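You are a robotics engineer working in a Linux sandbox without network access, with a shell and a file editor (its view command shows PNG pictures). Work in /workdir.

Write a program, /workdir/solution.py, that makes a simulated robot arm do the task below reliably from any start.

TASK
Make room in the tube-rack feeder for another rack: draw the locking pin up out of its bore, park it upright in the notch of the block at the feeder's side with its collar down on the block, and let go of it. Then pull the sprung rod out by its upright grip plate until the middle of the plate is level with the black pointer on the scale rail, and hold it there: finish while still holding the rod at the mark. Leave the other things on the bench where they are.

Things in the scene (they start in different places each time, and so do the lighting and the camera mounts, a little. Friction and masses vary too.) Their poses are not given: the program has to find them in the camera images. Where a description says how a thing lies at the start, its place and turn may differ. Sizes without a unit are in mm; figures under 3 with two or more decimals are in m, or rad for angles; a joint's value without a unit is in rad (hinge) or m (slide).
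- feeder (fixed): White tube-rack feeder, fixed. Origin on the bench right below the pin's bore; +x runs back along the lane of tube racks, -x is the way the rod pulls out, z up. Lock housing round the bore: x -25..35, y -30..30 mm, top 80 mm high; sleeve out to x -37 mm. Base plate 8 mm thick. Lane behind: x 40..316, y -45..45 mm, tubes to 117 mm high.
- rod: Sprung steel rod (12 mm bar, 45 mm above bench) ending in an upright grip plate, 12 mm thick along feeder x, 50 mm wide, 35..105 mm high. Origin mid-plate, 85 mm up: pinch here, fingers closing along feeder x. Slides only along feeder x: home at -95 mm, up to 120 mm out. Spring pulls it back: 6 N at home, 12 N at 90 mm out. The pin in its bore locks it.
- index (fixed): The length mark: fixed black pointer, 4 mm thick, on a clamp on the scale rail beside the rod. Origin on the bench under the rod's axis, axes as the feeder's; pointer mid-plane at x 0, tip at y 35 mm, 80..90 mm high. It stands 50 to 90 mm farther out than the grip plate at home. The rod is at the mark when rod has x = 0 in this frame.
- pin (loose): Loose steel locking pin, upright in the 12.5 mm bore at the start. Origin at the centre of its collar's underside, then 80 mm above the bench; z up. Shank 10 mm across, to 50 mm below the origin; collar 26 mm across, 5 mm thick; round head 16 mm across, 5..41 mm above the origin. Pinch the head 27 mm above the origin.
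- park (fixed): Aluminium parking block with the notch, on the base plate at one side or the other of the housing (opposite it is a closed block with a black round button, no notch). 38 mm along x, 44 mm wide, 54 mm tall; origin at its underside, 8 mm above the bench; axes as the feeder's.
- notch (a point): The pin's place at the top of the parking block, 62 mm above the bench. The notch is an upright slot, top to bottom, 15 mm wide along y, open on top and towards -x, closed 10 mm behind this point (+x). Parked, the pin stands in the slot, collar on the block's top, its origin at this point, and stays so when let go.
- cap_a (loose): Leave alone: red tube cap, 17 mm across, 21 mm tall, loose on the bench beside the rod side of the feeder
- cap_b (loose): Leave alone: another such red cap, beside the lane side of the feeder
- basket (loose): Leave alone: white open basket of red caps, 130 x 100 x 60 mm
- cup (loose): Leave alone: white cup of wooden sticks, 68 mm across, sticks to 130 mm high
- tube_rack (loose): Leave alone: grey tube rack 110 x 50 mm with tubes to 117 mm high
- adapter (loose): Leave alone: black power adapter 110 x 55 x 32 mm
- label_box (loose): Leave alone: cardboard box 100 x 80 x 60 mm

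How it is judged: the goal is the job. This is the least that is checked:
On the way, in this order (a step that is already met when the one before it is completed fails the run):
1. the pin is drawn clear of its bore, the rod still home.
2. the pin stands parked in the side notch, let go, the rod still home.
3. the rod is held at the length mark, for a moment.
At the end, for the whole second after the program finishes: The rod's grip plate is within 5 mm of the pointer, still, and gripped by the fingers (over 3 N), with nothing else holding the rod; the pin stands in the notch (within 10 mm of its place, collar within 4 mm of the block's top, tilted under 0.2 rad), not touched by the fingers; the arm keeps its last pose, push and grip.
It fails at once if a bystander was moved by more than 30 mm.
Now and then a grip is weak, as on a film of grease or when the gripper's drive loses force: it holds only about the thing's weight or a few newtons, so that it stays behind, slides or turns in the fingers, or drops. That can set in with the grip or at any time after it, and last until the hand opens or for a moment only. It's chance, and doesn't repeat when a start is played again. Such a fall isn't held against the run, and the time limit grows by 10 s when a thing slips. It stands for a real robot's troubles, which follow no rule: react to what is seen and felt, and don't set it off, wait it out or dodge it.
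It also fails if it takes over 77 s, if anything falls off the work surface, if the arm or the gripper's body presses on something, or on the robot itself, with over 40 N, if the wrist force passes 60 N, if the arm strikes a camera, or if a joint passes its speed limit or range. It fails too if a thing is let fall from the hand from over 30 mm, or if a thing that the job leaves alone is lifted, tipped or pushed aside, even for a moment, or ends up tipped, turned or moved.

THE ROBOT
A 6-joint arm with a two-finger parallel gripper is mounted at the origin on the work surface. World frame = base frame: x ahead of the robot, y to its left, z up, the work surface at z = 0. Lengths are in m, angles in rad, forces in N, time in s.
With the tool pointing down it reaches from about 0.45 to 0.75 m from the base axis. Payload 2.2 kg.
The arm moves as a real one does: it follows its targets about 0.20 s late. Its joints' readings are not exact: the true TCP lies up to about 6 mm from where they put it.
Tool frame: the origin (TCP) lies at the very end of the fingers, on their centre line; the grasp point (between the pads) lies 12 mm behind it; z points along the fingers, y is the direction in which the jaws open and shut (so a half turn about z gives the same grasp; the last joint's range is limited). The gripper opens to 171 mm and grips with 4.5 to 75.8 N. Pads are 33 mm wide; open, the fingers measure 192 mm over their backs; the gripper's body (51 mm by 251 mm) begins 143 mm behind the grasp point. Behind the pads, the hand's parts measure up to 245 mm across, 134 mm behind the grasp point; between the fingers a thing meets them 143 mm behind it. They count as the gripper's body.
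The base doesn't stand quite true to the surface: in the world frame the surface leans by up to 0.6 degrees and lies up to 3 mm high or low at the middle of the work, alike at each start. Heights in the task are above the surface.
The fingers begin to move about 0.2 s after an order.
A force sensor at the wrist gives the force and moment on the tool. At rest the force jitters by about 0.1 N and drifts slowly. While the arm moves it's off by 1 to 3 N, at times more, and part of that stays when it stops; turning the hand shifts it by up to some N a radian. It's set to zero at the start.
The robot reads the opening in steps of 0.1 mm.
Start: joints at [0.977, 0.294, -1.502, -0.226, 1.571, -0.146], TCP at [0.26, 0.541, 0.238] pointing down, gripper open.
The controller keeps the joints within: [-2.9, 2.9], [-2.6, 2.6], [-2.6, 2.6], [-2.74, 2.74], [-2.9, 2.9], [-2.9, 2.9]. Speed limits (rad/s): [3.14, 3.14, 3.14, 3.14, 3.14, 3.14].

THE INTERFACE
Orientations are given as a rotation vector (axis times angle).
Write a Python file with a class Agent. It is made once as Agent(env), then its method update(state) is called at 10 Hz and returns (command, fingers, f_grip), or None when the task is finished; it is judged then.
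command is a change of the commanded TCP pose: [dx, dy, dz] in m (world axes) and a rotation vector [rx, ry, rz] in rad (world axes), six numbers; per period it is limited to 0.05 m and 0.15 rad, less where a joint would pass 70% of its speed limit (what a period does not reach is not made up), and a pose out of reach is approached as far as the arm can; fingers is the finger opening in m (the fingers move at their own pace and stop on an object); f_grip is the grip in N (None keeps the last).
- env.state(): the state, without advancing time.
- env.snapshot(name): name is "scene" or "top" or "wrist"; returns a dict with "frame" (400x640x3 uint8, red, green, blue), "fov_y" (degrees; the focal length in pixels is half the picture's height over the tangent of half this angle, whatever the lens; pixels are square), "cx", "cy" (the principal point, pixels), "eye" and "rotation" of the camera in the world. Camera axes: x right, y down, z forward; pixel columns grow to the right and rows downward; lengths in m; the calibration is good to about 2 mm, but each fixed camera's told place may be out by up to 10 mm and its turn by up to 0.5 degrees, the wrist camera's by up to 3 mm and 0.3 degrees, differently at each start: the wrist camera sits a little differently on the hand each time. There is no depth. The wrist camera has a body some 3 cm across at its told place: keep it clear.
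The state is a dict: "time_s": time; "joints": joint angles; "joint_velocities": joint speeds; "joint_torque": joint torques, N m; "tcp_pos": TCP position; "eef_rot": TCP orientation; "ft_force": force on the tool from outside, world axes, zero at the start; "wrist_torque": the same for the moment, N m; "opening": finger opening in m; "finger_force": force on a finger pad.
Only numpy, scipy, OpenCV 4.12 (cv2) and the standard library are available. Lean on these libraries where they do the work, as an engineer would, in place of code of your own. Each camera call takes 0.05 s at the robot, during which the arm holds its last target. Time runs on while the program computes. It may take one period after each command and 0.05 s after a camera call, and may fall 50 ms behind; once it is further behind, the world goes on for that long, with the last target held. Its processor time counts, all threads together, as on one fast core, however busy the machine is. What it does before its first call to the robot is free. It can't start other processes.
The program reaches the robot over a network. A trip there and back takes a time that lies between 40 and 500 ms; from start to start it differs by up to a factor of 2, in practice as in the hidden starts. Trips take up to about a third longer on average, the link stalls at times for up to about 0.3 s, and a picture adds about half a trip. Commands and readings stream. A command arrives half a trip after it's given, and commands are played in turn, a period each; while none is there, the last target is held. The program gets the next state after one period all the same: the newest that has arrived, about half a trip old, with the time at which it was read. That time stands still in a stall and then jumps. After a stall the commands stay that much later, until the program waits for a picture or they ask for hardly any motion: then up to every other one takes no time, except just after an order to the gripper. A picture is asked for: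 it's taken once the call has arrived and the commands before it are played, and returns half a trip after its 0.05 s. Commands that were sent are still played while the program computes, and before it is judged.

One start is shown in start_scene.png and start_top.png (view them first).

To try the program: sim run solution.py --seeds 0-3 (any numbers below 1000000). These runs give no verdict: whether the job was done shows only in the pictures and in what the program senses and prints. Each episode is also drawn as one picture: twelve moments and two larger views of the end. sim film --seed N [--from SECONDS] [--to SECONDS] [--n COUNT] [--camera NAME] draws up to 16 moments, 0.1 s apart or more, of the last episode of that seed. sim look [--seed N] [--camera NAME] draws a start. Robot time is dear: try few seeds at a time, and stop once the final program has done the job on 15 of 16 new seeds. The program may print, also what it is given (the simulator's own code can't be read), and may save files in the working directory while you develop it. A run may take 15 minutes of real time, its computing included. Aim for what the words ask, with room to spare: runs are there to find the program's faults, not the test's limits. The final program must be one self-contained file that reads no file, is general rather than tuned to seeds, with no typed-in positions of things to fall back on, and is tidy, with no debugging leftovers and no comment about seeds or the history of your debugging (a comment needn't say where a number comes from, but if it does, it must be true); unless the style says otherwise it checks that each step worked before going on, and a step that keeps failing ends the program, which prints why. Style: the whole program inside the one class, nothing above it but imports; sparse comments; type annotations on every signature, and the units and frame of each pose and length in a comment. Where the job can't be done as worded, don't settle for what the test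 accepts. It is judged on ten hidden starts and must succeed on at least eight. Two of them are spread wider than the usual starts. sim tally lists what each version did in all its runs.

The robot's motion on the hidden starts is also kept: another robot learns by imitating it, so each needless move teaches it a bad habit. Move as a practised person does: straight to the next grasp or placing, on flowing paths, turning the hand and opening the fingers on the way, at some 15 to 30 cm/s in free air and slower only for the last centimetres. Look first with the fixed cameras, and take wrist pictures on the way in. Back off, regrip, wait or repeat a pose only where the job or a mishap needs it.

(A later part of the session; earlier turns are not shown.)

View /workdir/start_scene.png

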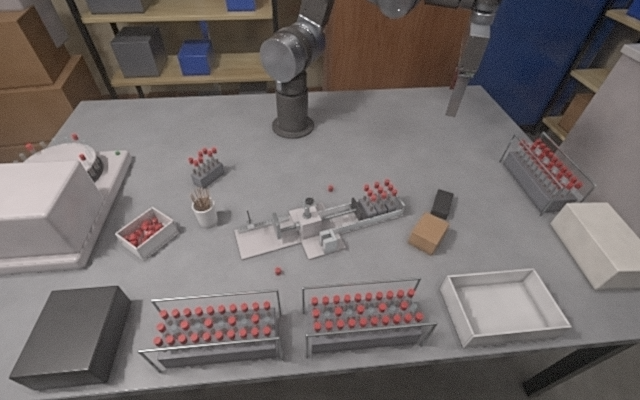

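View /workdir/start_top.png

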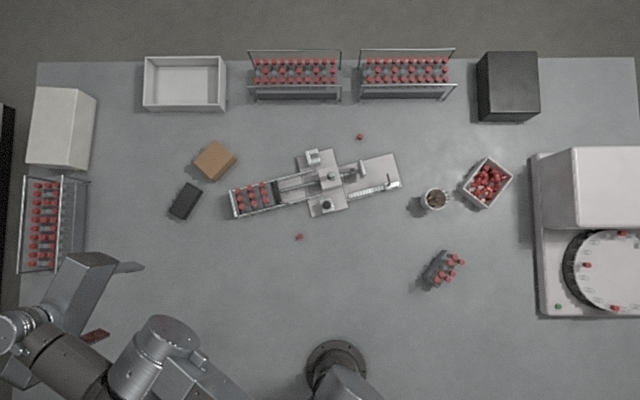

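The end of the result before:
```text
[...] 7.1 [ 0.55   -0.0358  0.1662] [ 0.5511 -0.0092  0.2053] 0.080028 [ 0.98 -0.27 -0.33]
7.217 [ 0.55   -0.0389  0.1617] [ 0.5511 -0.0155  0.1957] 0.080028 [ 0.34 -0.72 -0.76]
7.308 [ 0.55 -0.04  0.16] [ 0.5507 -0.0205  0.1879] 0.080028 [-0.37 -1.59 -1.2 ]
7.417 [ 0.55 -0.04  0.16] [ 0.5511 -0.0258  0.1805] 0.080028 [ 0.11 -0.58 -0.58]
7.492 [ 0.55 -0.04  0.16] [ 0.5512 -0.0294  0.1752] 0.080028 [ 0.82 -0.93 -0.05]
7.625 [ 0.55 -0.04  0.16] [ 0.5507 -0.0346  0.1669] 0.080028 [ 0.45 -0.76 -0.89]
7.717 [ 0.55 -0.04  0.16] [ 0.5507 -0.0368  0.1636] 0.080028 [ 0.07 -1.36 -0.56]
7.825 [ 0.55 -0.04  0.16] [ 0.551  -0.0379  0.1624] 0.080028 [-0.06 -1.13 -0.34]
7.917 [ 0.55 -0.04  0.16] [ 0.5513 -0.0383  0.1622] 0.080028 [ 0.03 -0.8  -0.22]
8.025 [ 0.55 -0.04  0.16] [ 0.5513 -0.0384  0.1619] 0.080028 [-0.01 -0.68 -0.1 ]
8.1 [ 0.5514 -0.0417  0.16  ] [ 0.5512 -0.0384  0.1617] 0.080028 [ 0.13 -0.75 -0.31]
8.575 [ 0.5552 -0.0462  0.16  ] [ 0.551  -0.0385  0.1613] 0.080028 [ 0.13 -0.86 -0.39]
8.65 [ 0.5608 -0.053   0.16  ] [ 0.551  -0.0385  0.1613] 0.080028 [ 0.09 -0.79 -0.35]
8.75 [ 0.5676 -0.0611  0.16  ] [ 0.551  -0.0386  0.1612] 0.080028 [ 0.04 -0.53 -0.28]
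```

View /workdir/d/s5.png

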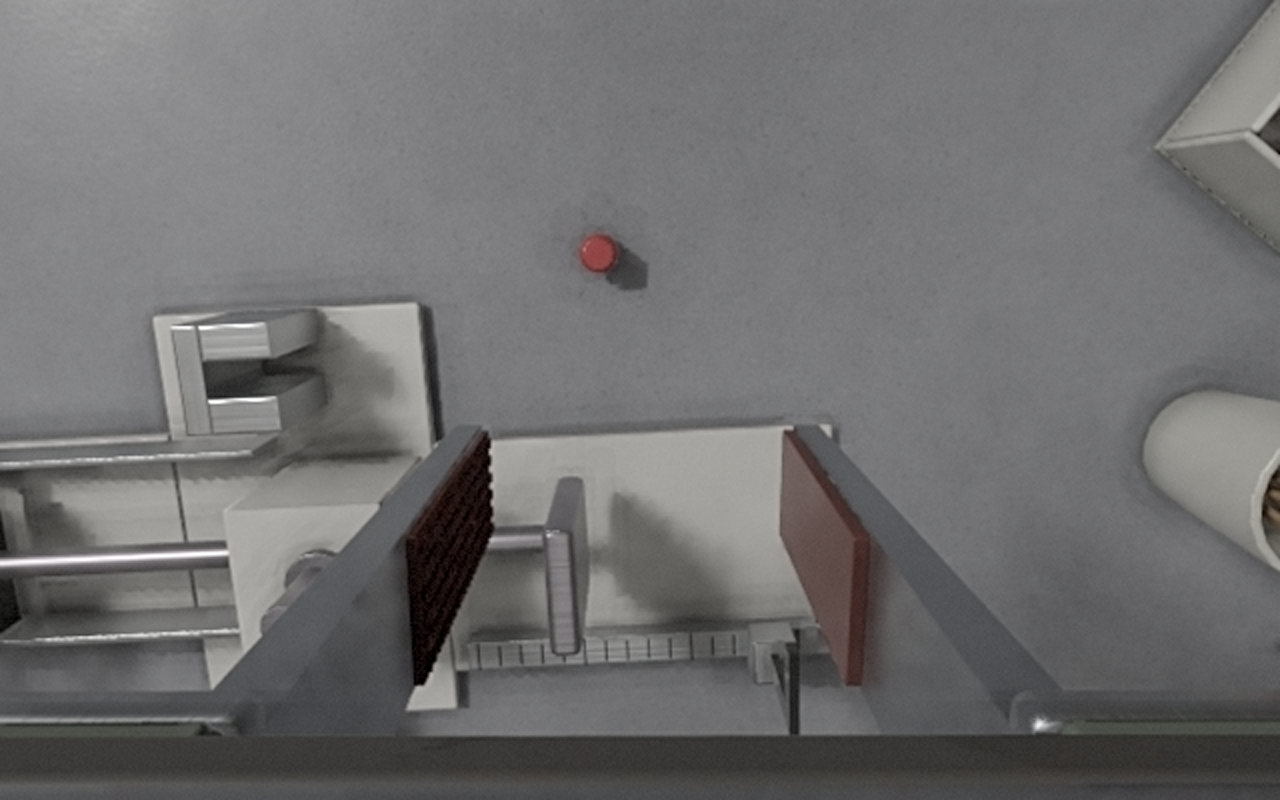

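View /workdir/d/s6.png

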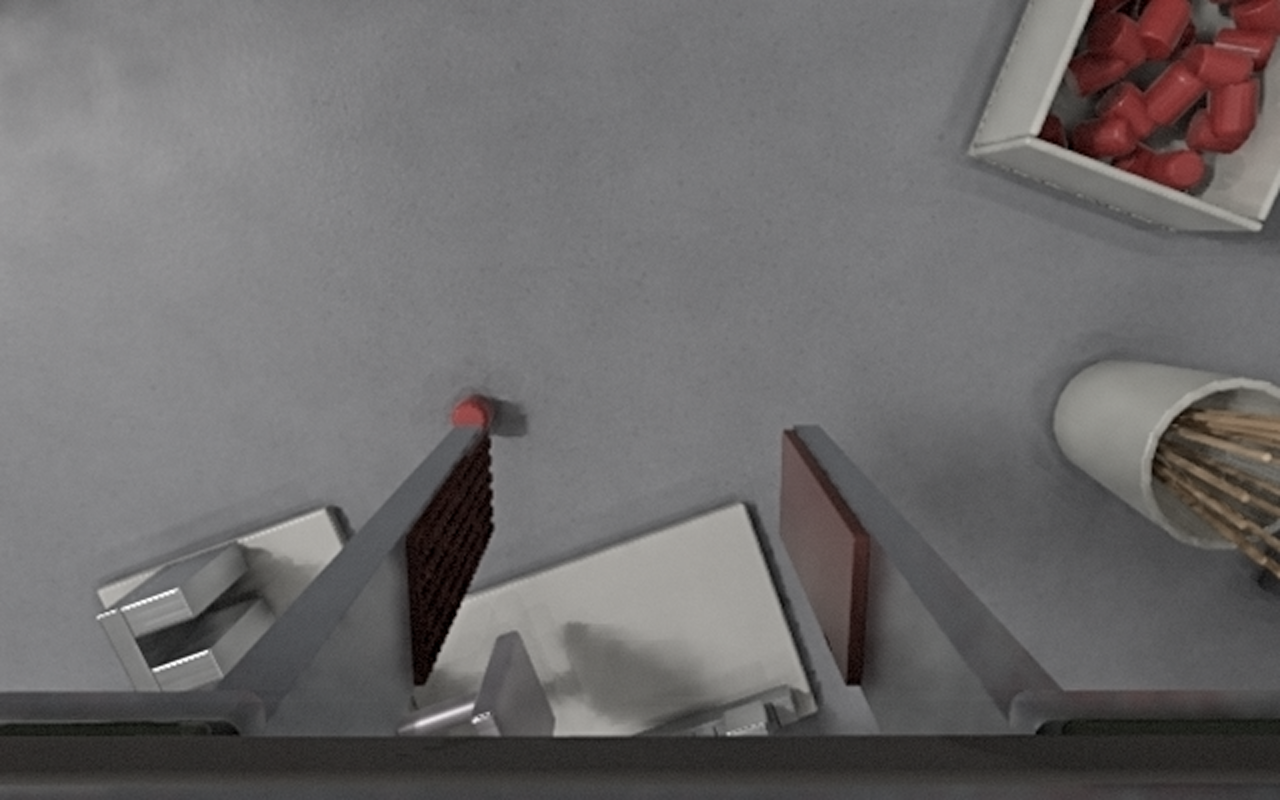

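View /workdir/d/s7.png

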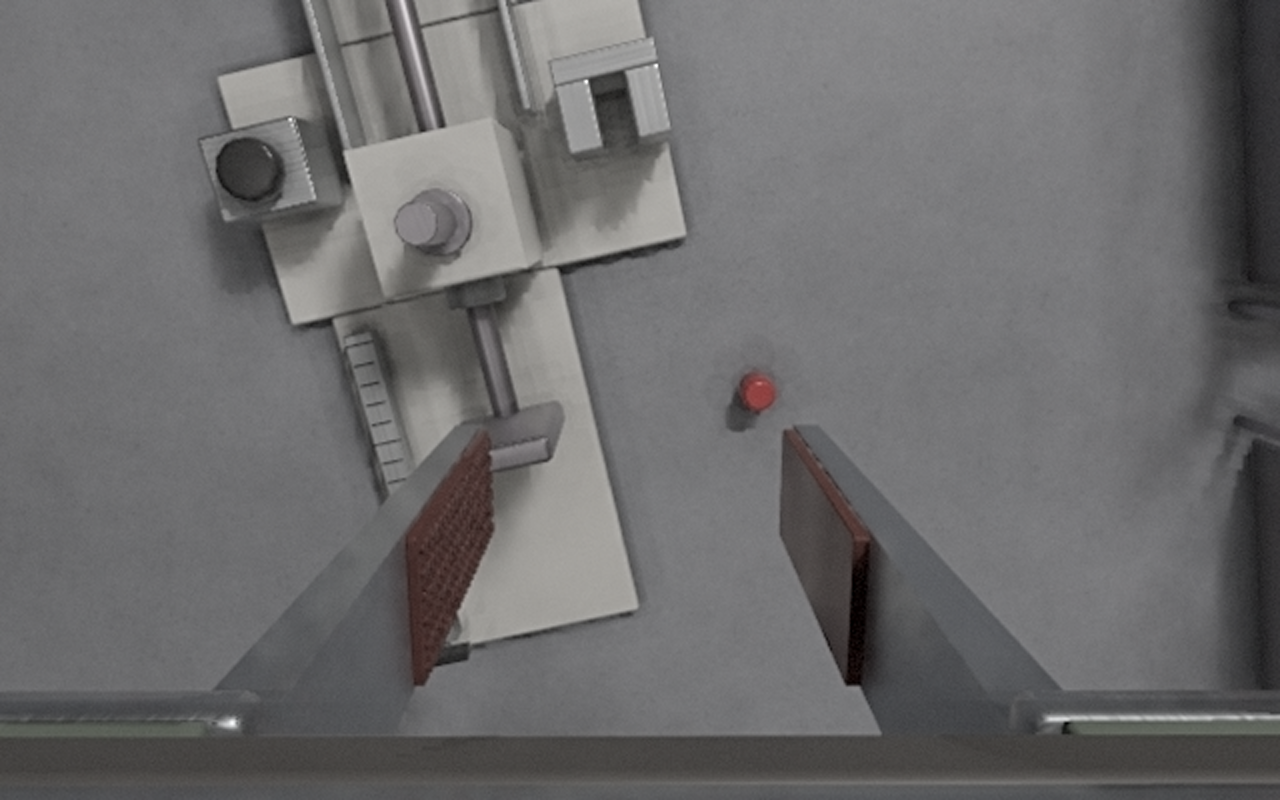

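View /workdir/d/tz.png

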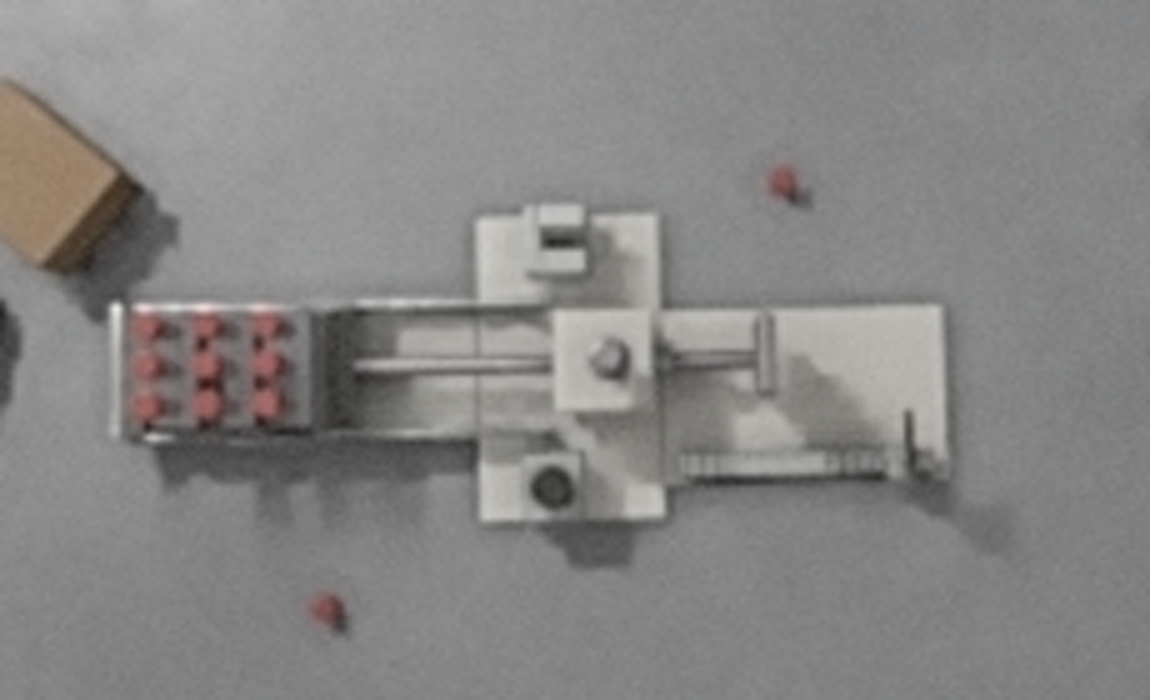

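```bash
cd /workdir; cat > u.py <<'E'
import cv2,numpy as np,pickle,glob
from scipy.spatial.transform import Rotation as R
np.set_printoptions(precision=4,suppress=True,linewidth=160)
def K(d): return 200/np.tan(np.radians(d['fov_y'])/2)
def back(d,uv,z):
    uv=np.atleast_2d(uv).astype(float); f=K(d)
    r=R.from_rotvec(d['rotation']).apply(np.c_[(uv[:,0]-d['cx'])/f,(uv[:,1]-d['cy'])/f,np.ones(len(uv))])
    return d['eye']+r*((z-d['eye'][2])/r[:,2])[:,None]
def proj(d,P):
    q=R.from_rotvec(d['rotation']).inv().apply(P-d['eye']); return q[:,:2]/q[:,2:]*K(d)+[d['cx'],d['cy']]
def rect(d,o,yaw,z,xr=(-.24,.12),yr=(-.13,.13),s=4000):
    X,Y=np.meshgrid(np.arange(xr[0],xr[1],1/s),np.arange(yr[1],yr[0],-1/s))
    P=R.from_euler('z',yaw).apply(np.c_[X.ravel(),Y.ravel(),np.full(X.size,z)])+o
    uv=proj(d,P).reshape(*X.shape,2).astype(np.float32)
    im=cv2.remap(np.ascontiguousarray(d['frame'][...,::-1]),uv[...,0],uv[...,1],cv2.INTER_CUBIC)
    for x in np.arange(np.ceil(xr[0]*50)/50,xr[1],.02):
        u=int(round((x-xr[0])*s)); cv2.putText(im,'%d'%round(x*1e3),(u-10,12),0,.4,(0,255,255))
        for y in np.arange(np.ceil(yr[0]*50)/50,yr[1],.02):
            v=int(round((yr[1]-y)*s)); cv2.circle(im,(u,v),1,(0,255,0),-1); cv2.putText(im,'%d'%round(y*1e3),(0,v+4),0,.4,(0,255,255))
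    return im
E
python3 -c "
from u import *
S,L,C=pickle.load(open(sorted(glob.glob('d/ex_*'))[0],'rb'))
h=lambda a:(np.array(a)-.5)/2
d=S[7][1]
H=back(d,h([(345,151),(494,118),(527,265),(386,298)]),.08);print(H,np.linalg.norm(H-np.roll(H,1,0),axis=1))
B=back(d,h([(218,76),(291,324),(686,236),(557,268),(638,608),(334,318)]),.008)
v=B[3]-B[4]; yaw=np.arctan2(v[1],v[0]); r=R.from_euler('z',yaw); o=H.mean(0)-r.apply([.005,0,.08]);print(o,yaw)
print(r.inv().apply(B-o))
print(r.inv().apply(back(d,h([(550,62),(653,38),(669,130),(572,153),(602,147),(640,138),(590,79),(625,70)]),.062)-o))
d=S[4][1]
print(r.inv().apply(back(d,h([(295,302),(525,290),(537,413),(883,396),(551,648)]),.008)-o))
print(r.inv().apply(back(d,h([(329,308),(412,304),(420,397),(339,402),(413,333),(417,368),(354,338),(358,372)]),.062)-o))
cv2.imwrite('d/a.png',rect(S[7][1],o,yaw,.008))
cv2.imwrite('d/b.png',rect(S[3][1],o,yaw,.008,xr=(-.24,.34),s=2500))
cv2.imwrite('d/c.png',rect(S[0][1],o,yaw,.008,xr=(-.26,.36),s=2500))
Z=[cv2.resize(cv2.imread(f'pics/look_{i}.png')[120:270,190:430],None,fx=3,fy=3,interpolation=cv2.INTER_CUBIC) for i in range(1,7)]
cv2.imwrite('m.png',np.vstack([np.hstack(Z[i:i+2]) for i in range(0,6,2)]))
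"
```

View /workdir/d/a.png

View /workdir/d/c.png

View /workdir/m.png

```text
[[0.4558 0.1161 0.08  ]
 [0.5158 0.1182 0.08  ]
 [0.5173 0.0604 0.08  ]
 [0.4584 0.0572 0.08  ]] [0.0589 0.0601 0.0578 0.059 ]
[0.4871 0.083  0.    ] 1.6167558124524326
[[ 0.089   0.0989  0.008 ]
 [-0.0288  0.0999  0.008 ]
 [-0.0291 -0.0974  0.008 ]
 [-0.0305 -0.0334  0.008 ]
 [-0.2112 -0.0334  0.008 ]
 [-0.0305  0.0785  0.008 ]]
[[ 0.0524 -0.0555  0.062 ]
 [ 0.0523 -0.098   0.062 ]
 [ 0.0162 -0.0968  0.062 ]
 [ 0.0159 -0.0559  0.062 ]
 [ 0.0156 -0.0685  0.062 ]
 [ 0.0157 -0.0846  0.062 ]
 [ 0.0425 -0.0697  0.062 ]
 [ 0.0428 -0.0843  0.062 ]]
[[ 0.0875 -0.0968  0.008 ]
 [-0.0299 -0.0974  0.008 ]
 [-0.0315 -0.0332  0.008 ]
 [-0.2121 -0.0338  0.008 ]
 [-0.0299  0.1001  0.008 ]]
[[ 0.0515 -0.0977  0.062 ]
 [ 0.0142 -0.0978  0.062 ]
 [ 0.0147 -0.0551  0.062 ]
 [ 0.052  -0.0545  0.062 ]
 [ 0.015  -0.0847  0.062 ]
 [ 0.0148 -0.0686  0.062 ]
 [ 0.0419 -0.0837  0.062 ]
 [ 0.0418 -0.0681  0.062 ]]
```

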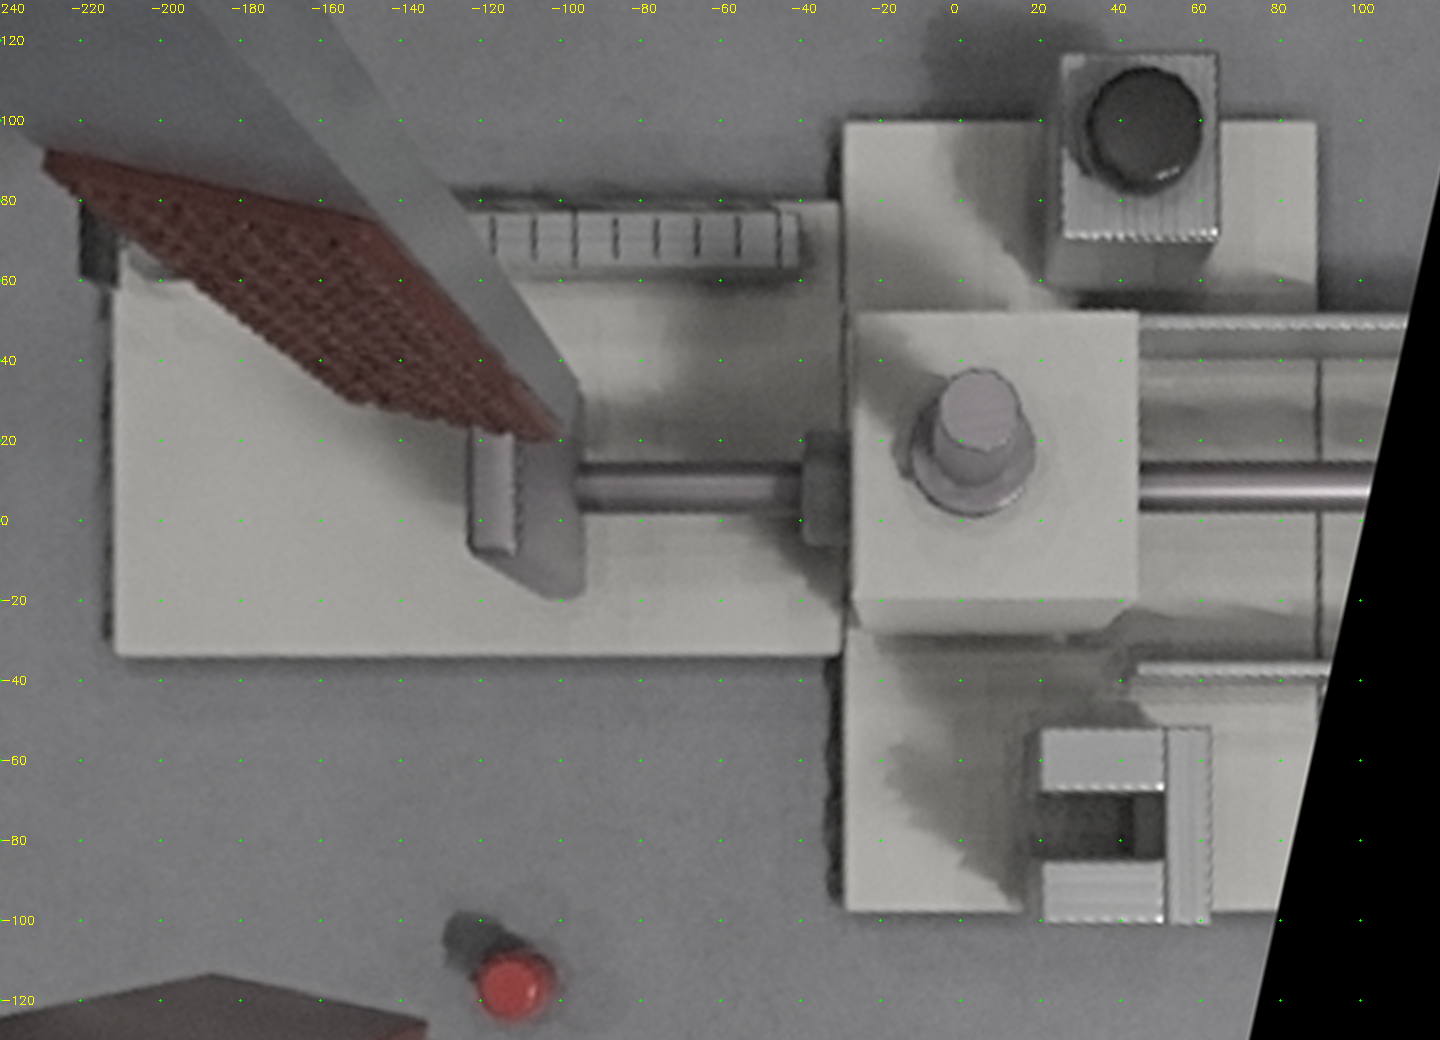

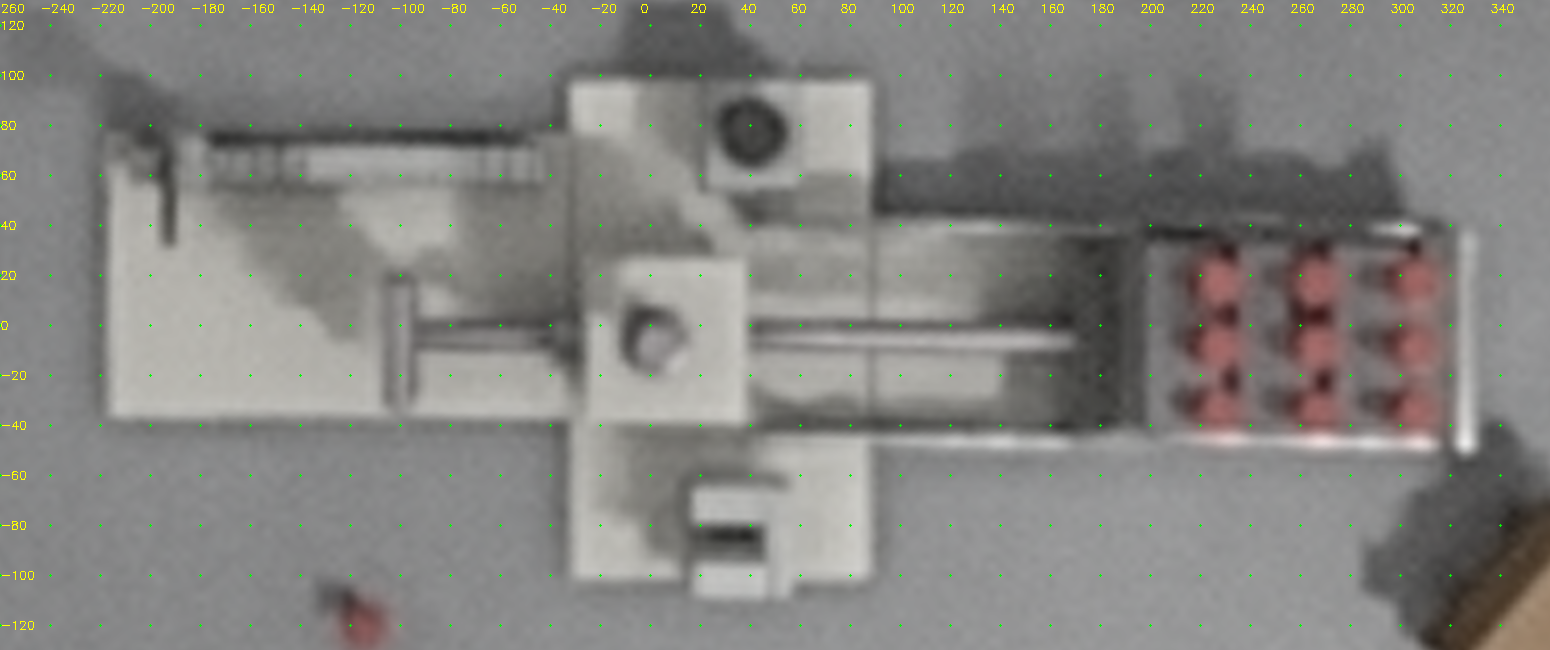

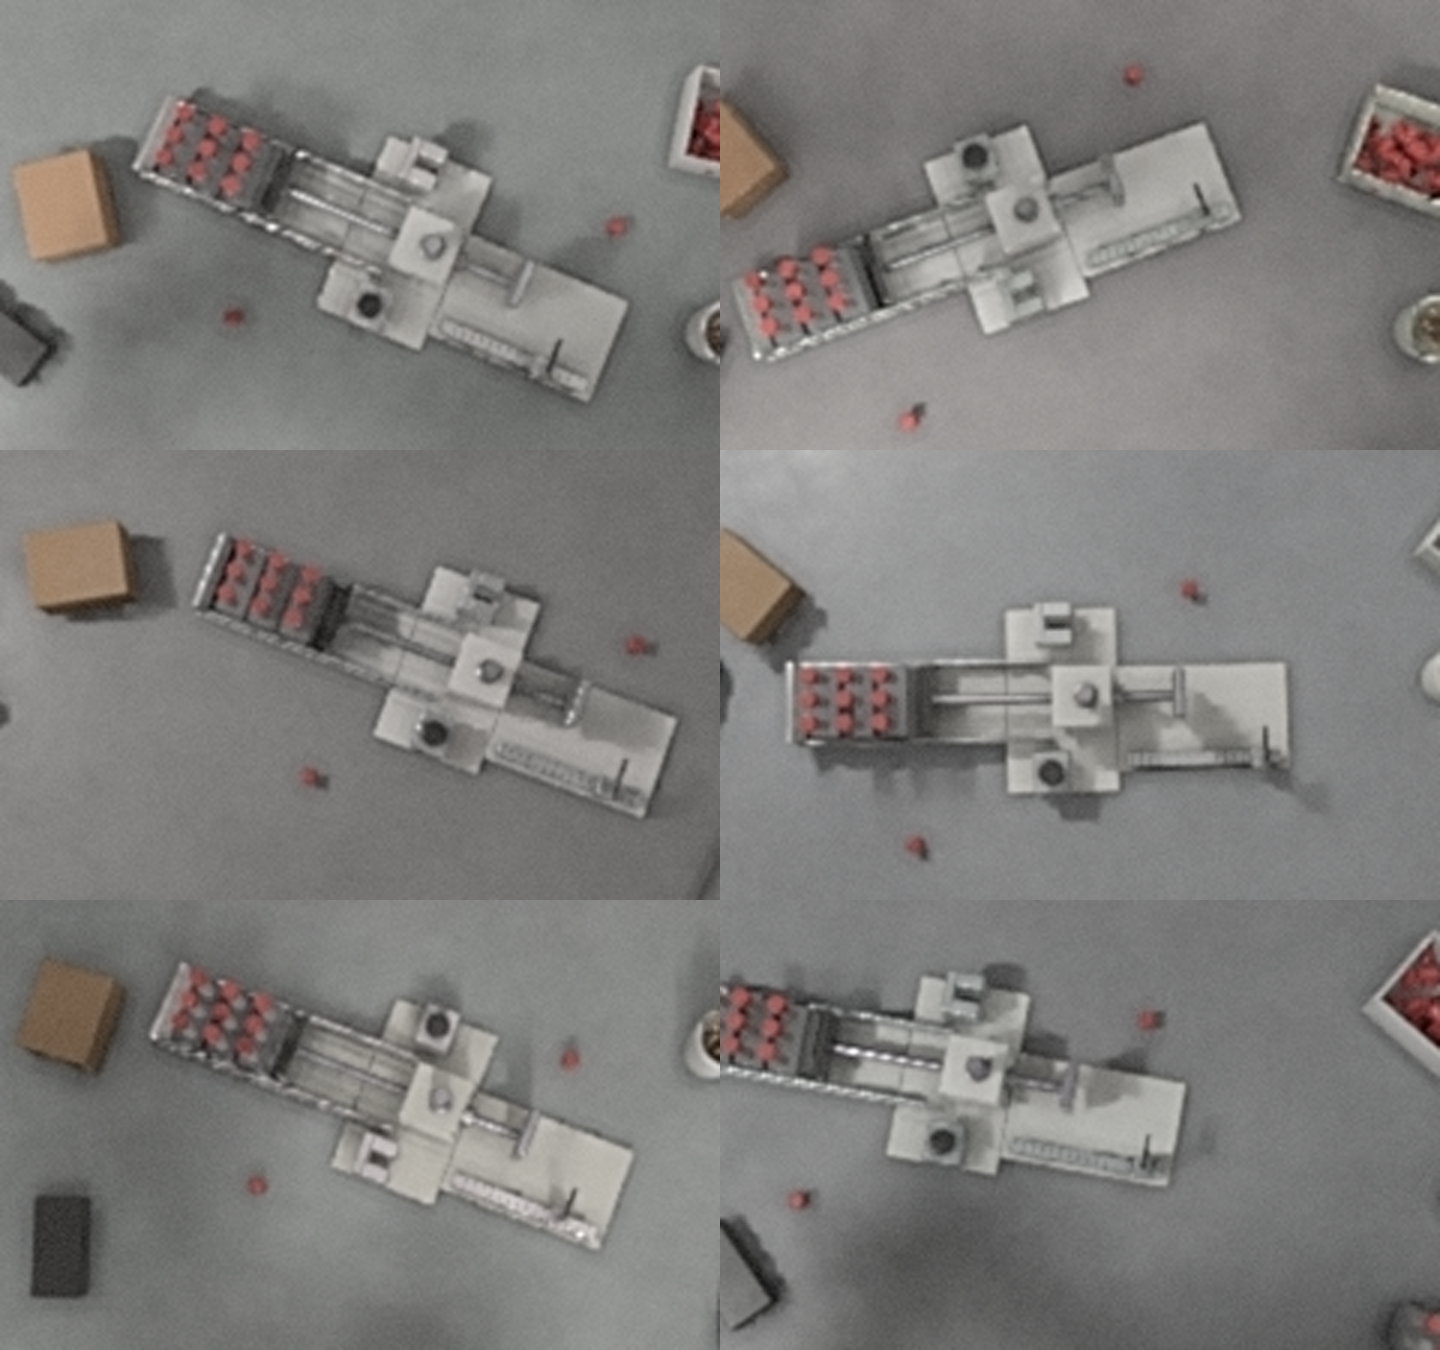

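```bash
cd /workdir; mkdir -p tops; for s in $(seq 10 39); do f=$(sim look --seed $s --camera top | sed 's/picture: //'); mv $f tops/$s.png; done
python3 -c "
from u import *
S,L,C=pickle.load(open(sorted(glob.glob('d/ex_*'))[0],'rb'))
Z=[cv2.imread(f)[80:300,130:490] for f in sorted(glob.glob('tops/*'))]
cv2.imwrite('m.png',np.vstack([np.hstack(Z[i:i+5]) for i in range(0,30,5)]))
f=S[7][1]['frame'].astype(np.float32)
r=(f[...,0]-f[...,1])/(f[...,0]+f[...,1]+20)
cv2.imwrite('d/a.png',cv2.resize(np.vstack([f[190:380,120:520,::-1]*1.5,np.dstack([r*600+60]*3)[190:380,120:520]]),None,fx=3,fy=3,interpolation=cv2.INTER_NEAREST))
d,st=S[7][1:]; r=R.from_rotvec(st['eef_rot']); e=r.inv().apply(d['eye']-st['tcp_pos']); rc=r.inv()*R.from_rotvec(d['rotation'])
for a,b in [((483,430),(795,430)),((408,541),(868,541)),((415,683),(861,683)),((490,433),(783,433)),((494,530),(780,533)),((461,427),(817,427)),((217,690),(1058,690))]:
    a,b=(np.array(a)-.5)/2,(np.array(b)-.5)/2
    ra,rb=[rc.apply([(p[0]-d['cx'])/K(d),(p[1]-d['cy'])/K(d),1]) for p in (a,b)]
    for w in(.08,.086,.101):
        t=w/abs(ra[1]-rb[1]); print(w,e+t*(ra+rb)/2,end=' ')
    print()
"
```

View /workdir/m.png

View /workdir/d/a.png

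```text
0.08 [ 0.0184  0.0016 -0.0179] 0.086 [ 0.0142  0.0016 -0.0013] 0.101 [0.0038 0.0016 0.04  ] 
0.08 [ 0.0174  0.0013 -0.0929] 0.086 [ 0.0132  0.0013 -0.082 ] 0.101 [ 0.0026  0.0013 -0.0547] 
0.08 [-0.0093  0.0013 -0.0937] 0.086 [-0.0155  0.0013 -0.0828] 0.101 [-0.0311  0.0012 -0.0557] 
0.08 [ 0.014   0.0009 -0.0037] 0.086 [0.0095 0.0008 0.0139] 0.101 [-0.0018  0.0007  0.0579] 
0.08 [-0.0144  0.001  -0.0038] 0.086 [-0.0211  0.0009  0.0138] 0.101 [-0.0376  0.0008  0.0579] 
0.08 [ 0.0259  0.0015 -0.045 ] 0.086 [ 0.0223  0.0015 -0.0305] 0.101 [0.0133 0.0016 0.0058] 
0.08 [ 0.0292  0.0013 -0.1619] 0.086 [ 0.0258  0.0013 -0.1561] 0.101 [ 0.0174  0.0013 -0.1418] 
[ WARN:0@0.481] global loadsave.cpp:1063 imwrite_ Unsupported depth image for selected encoder is fallbacked to CV_8U.
```

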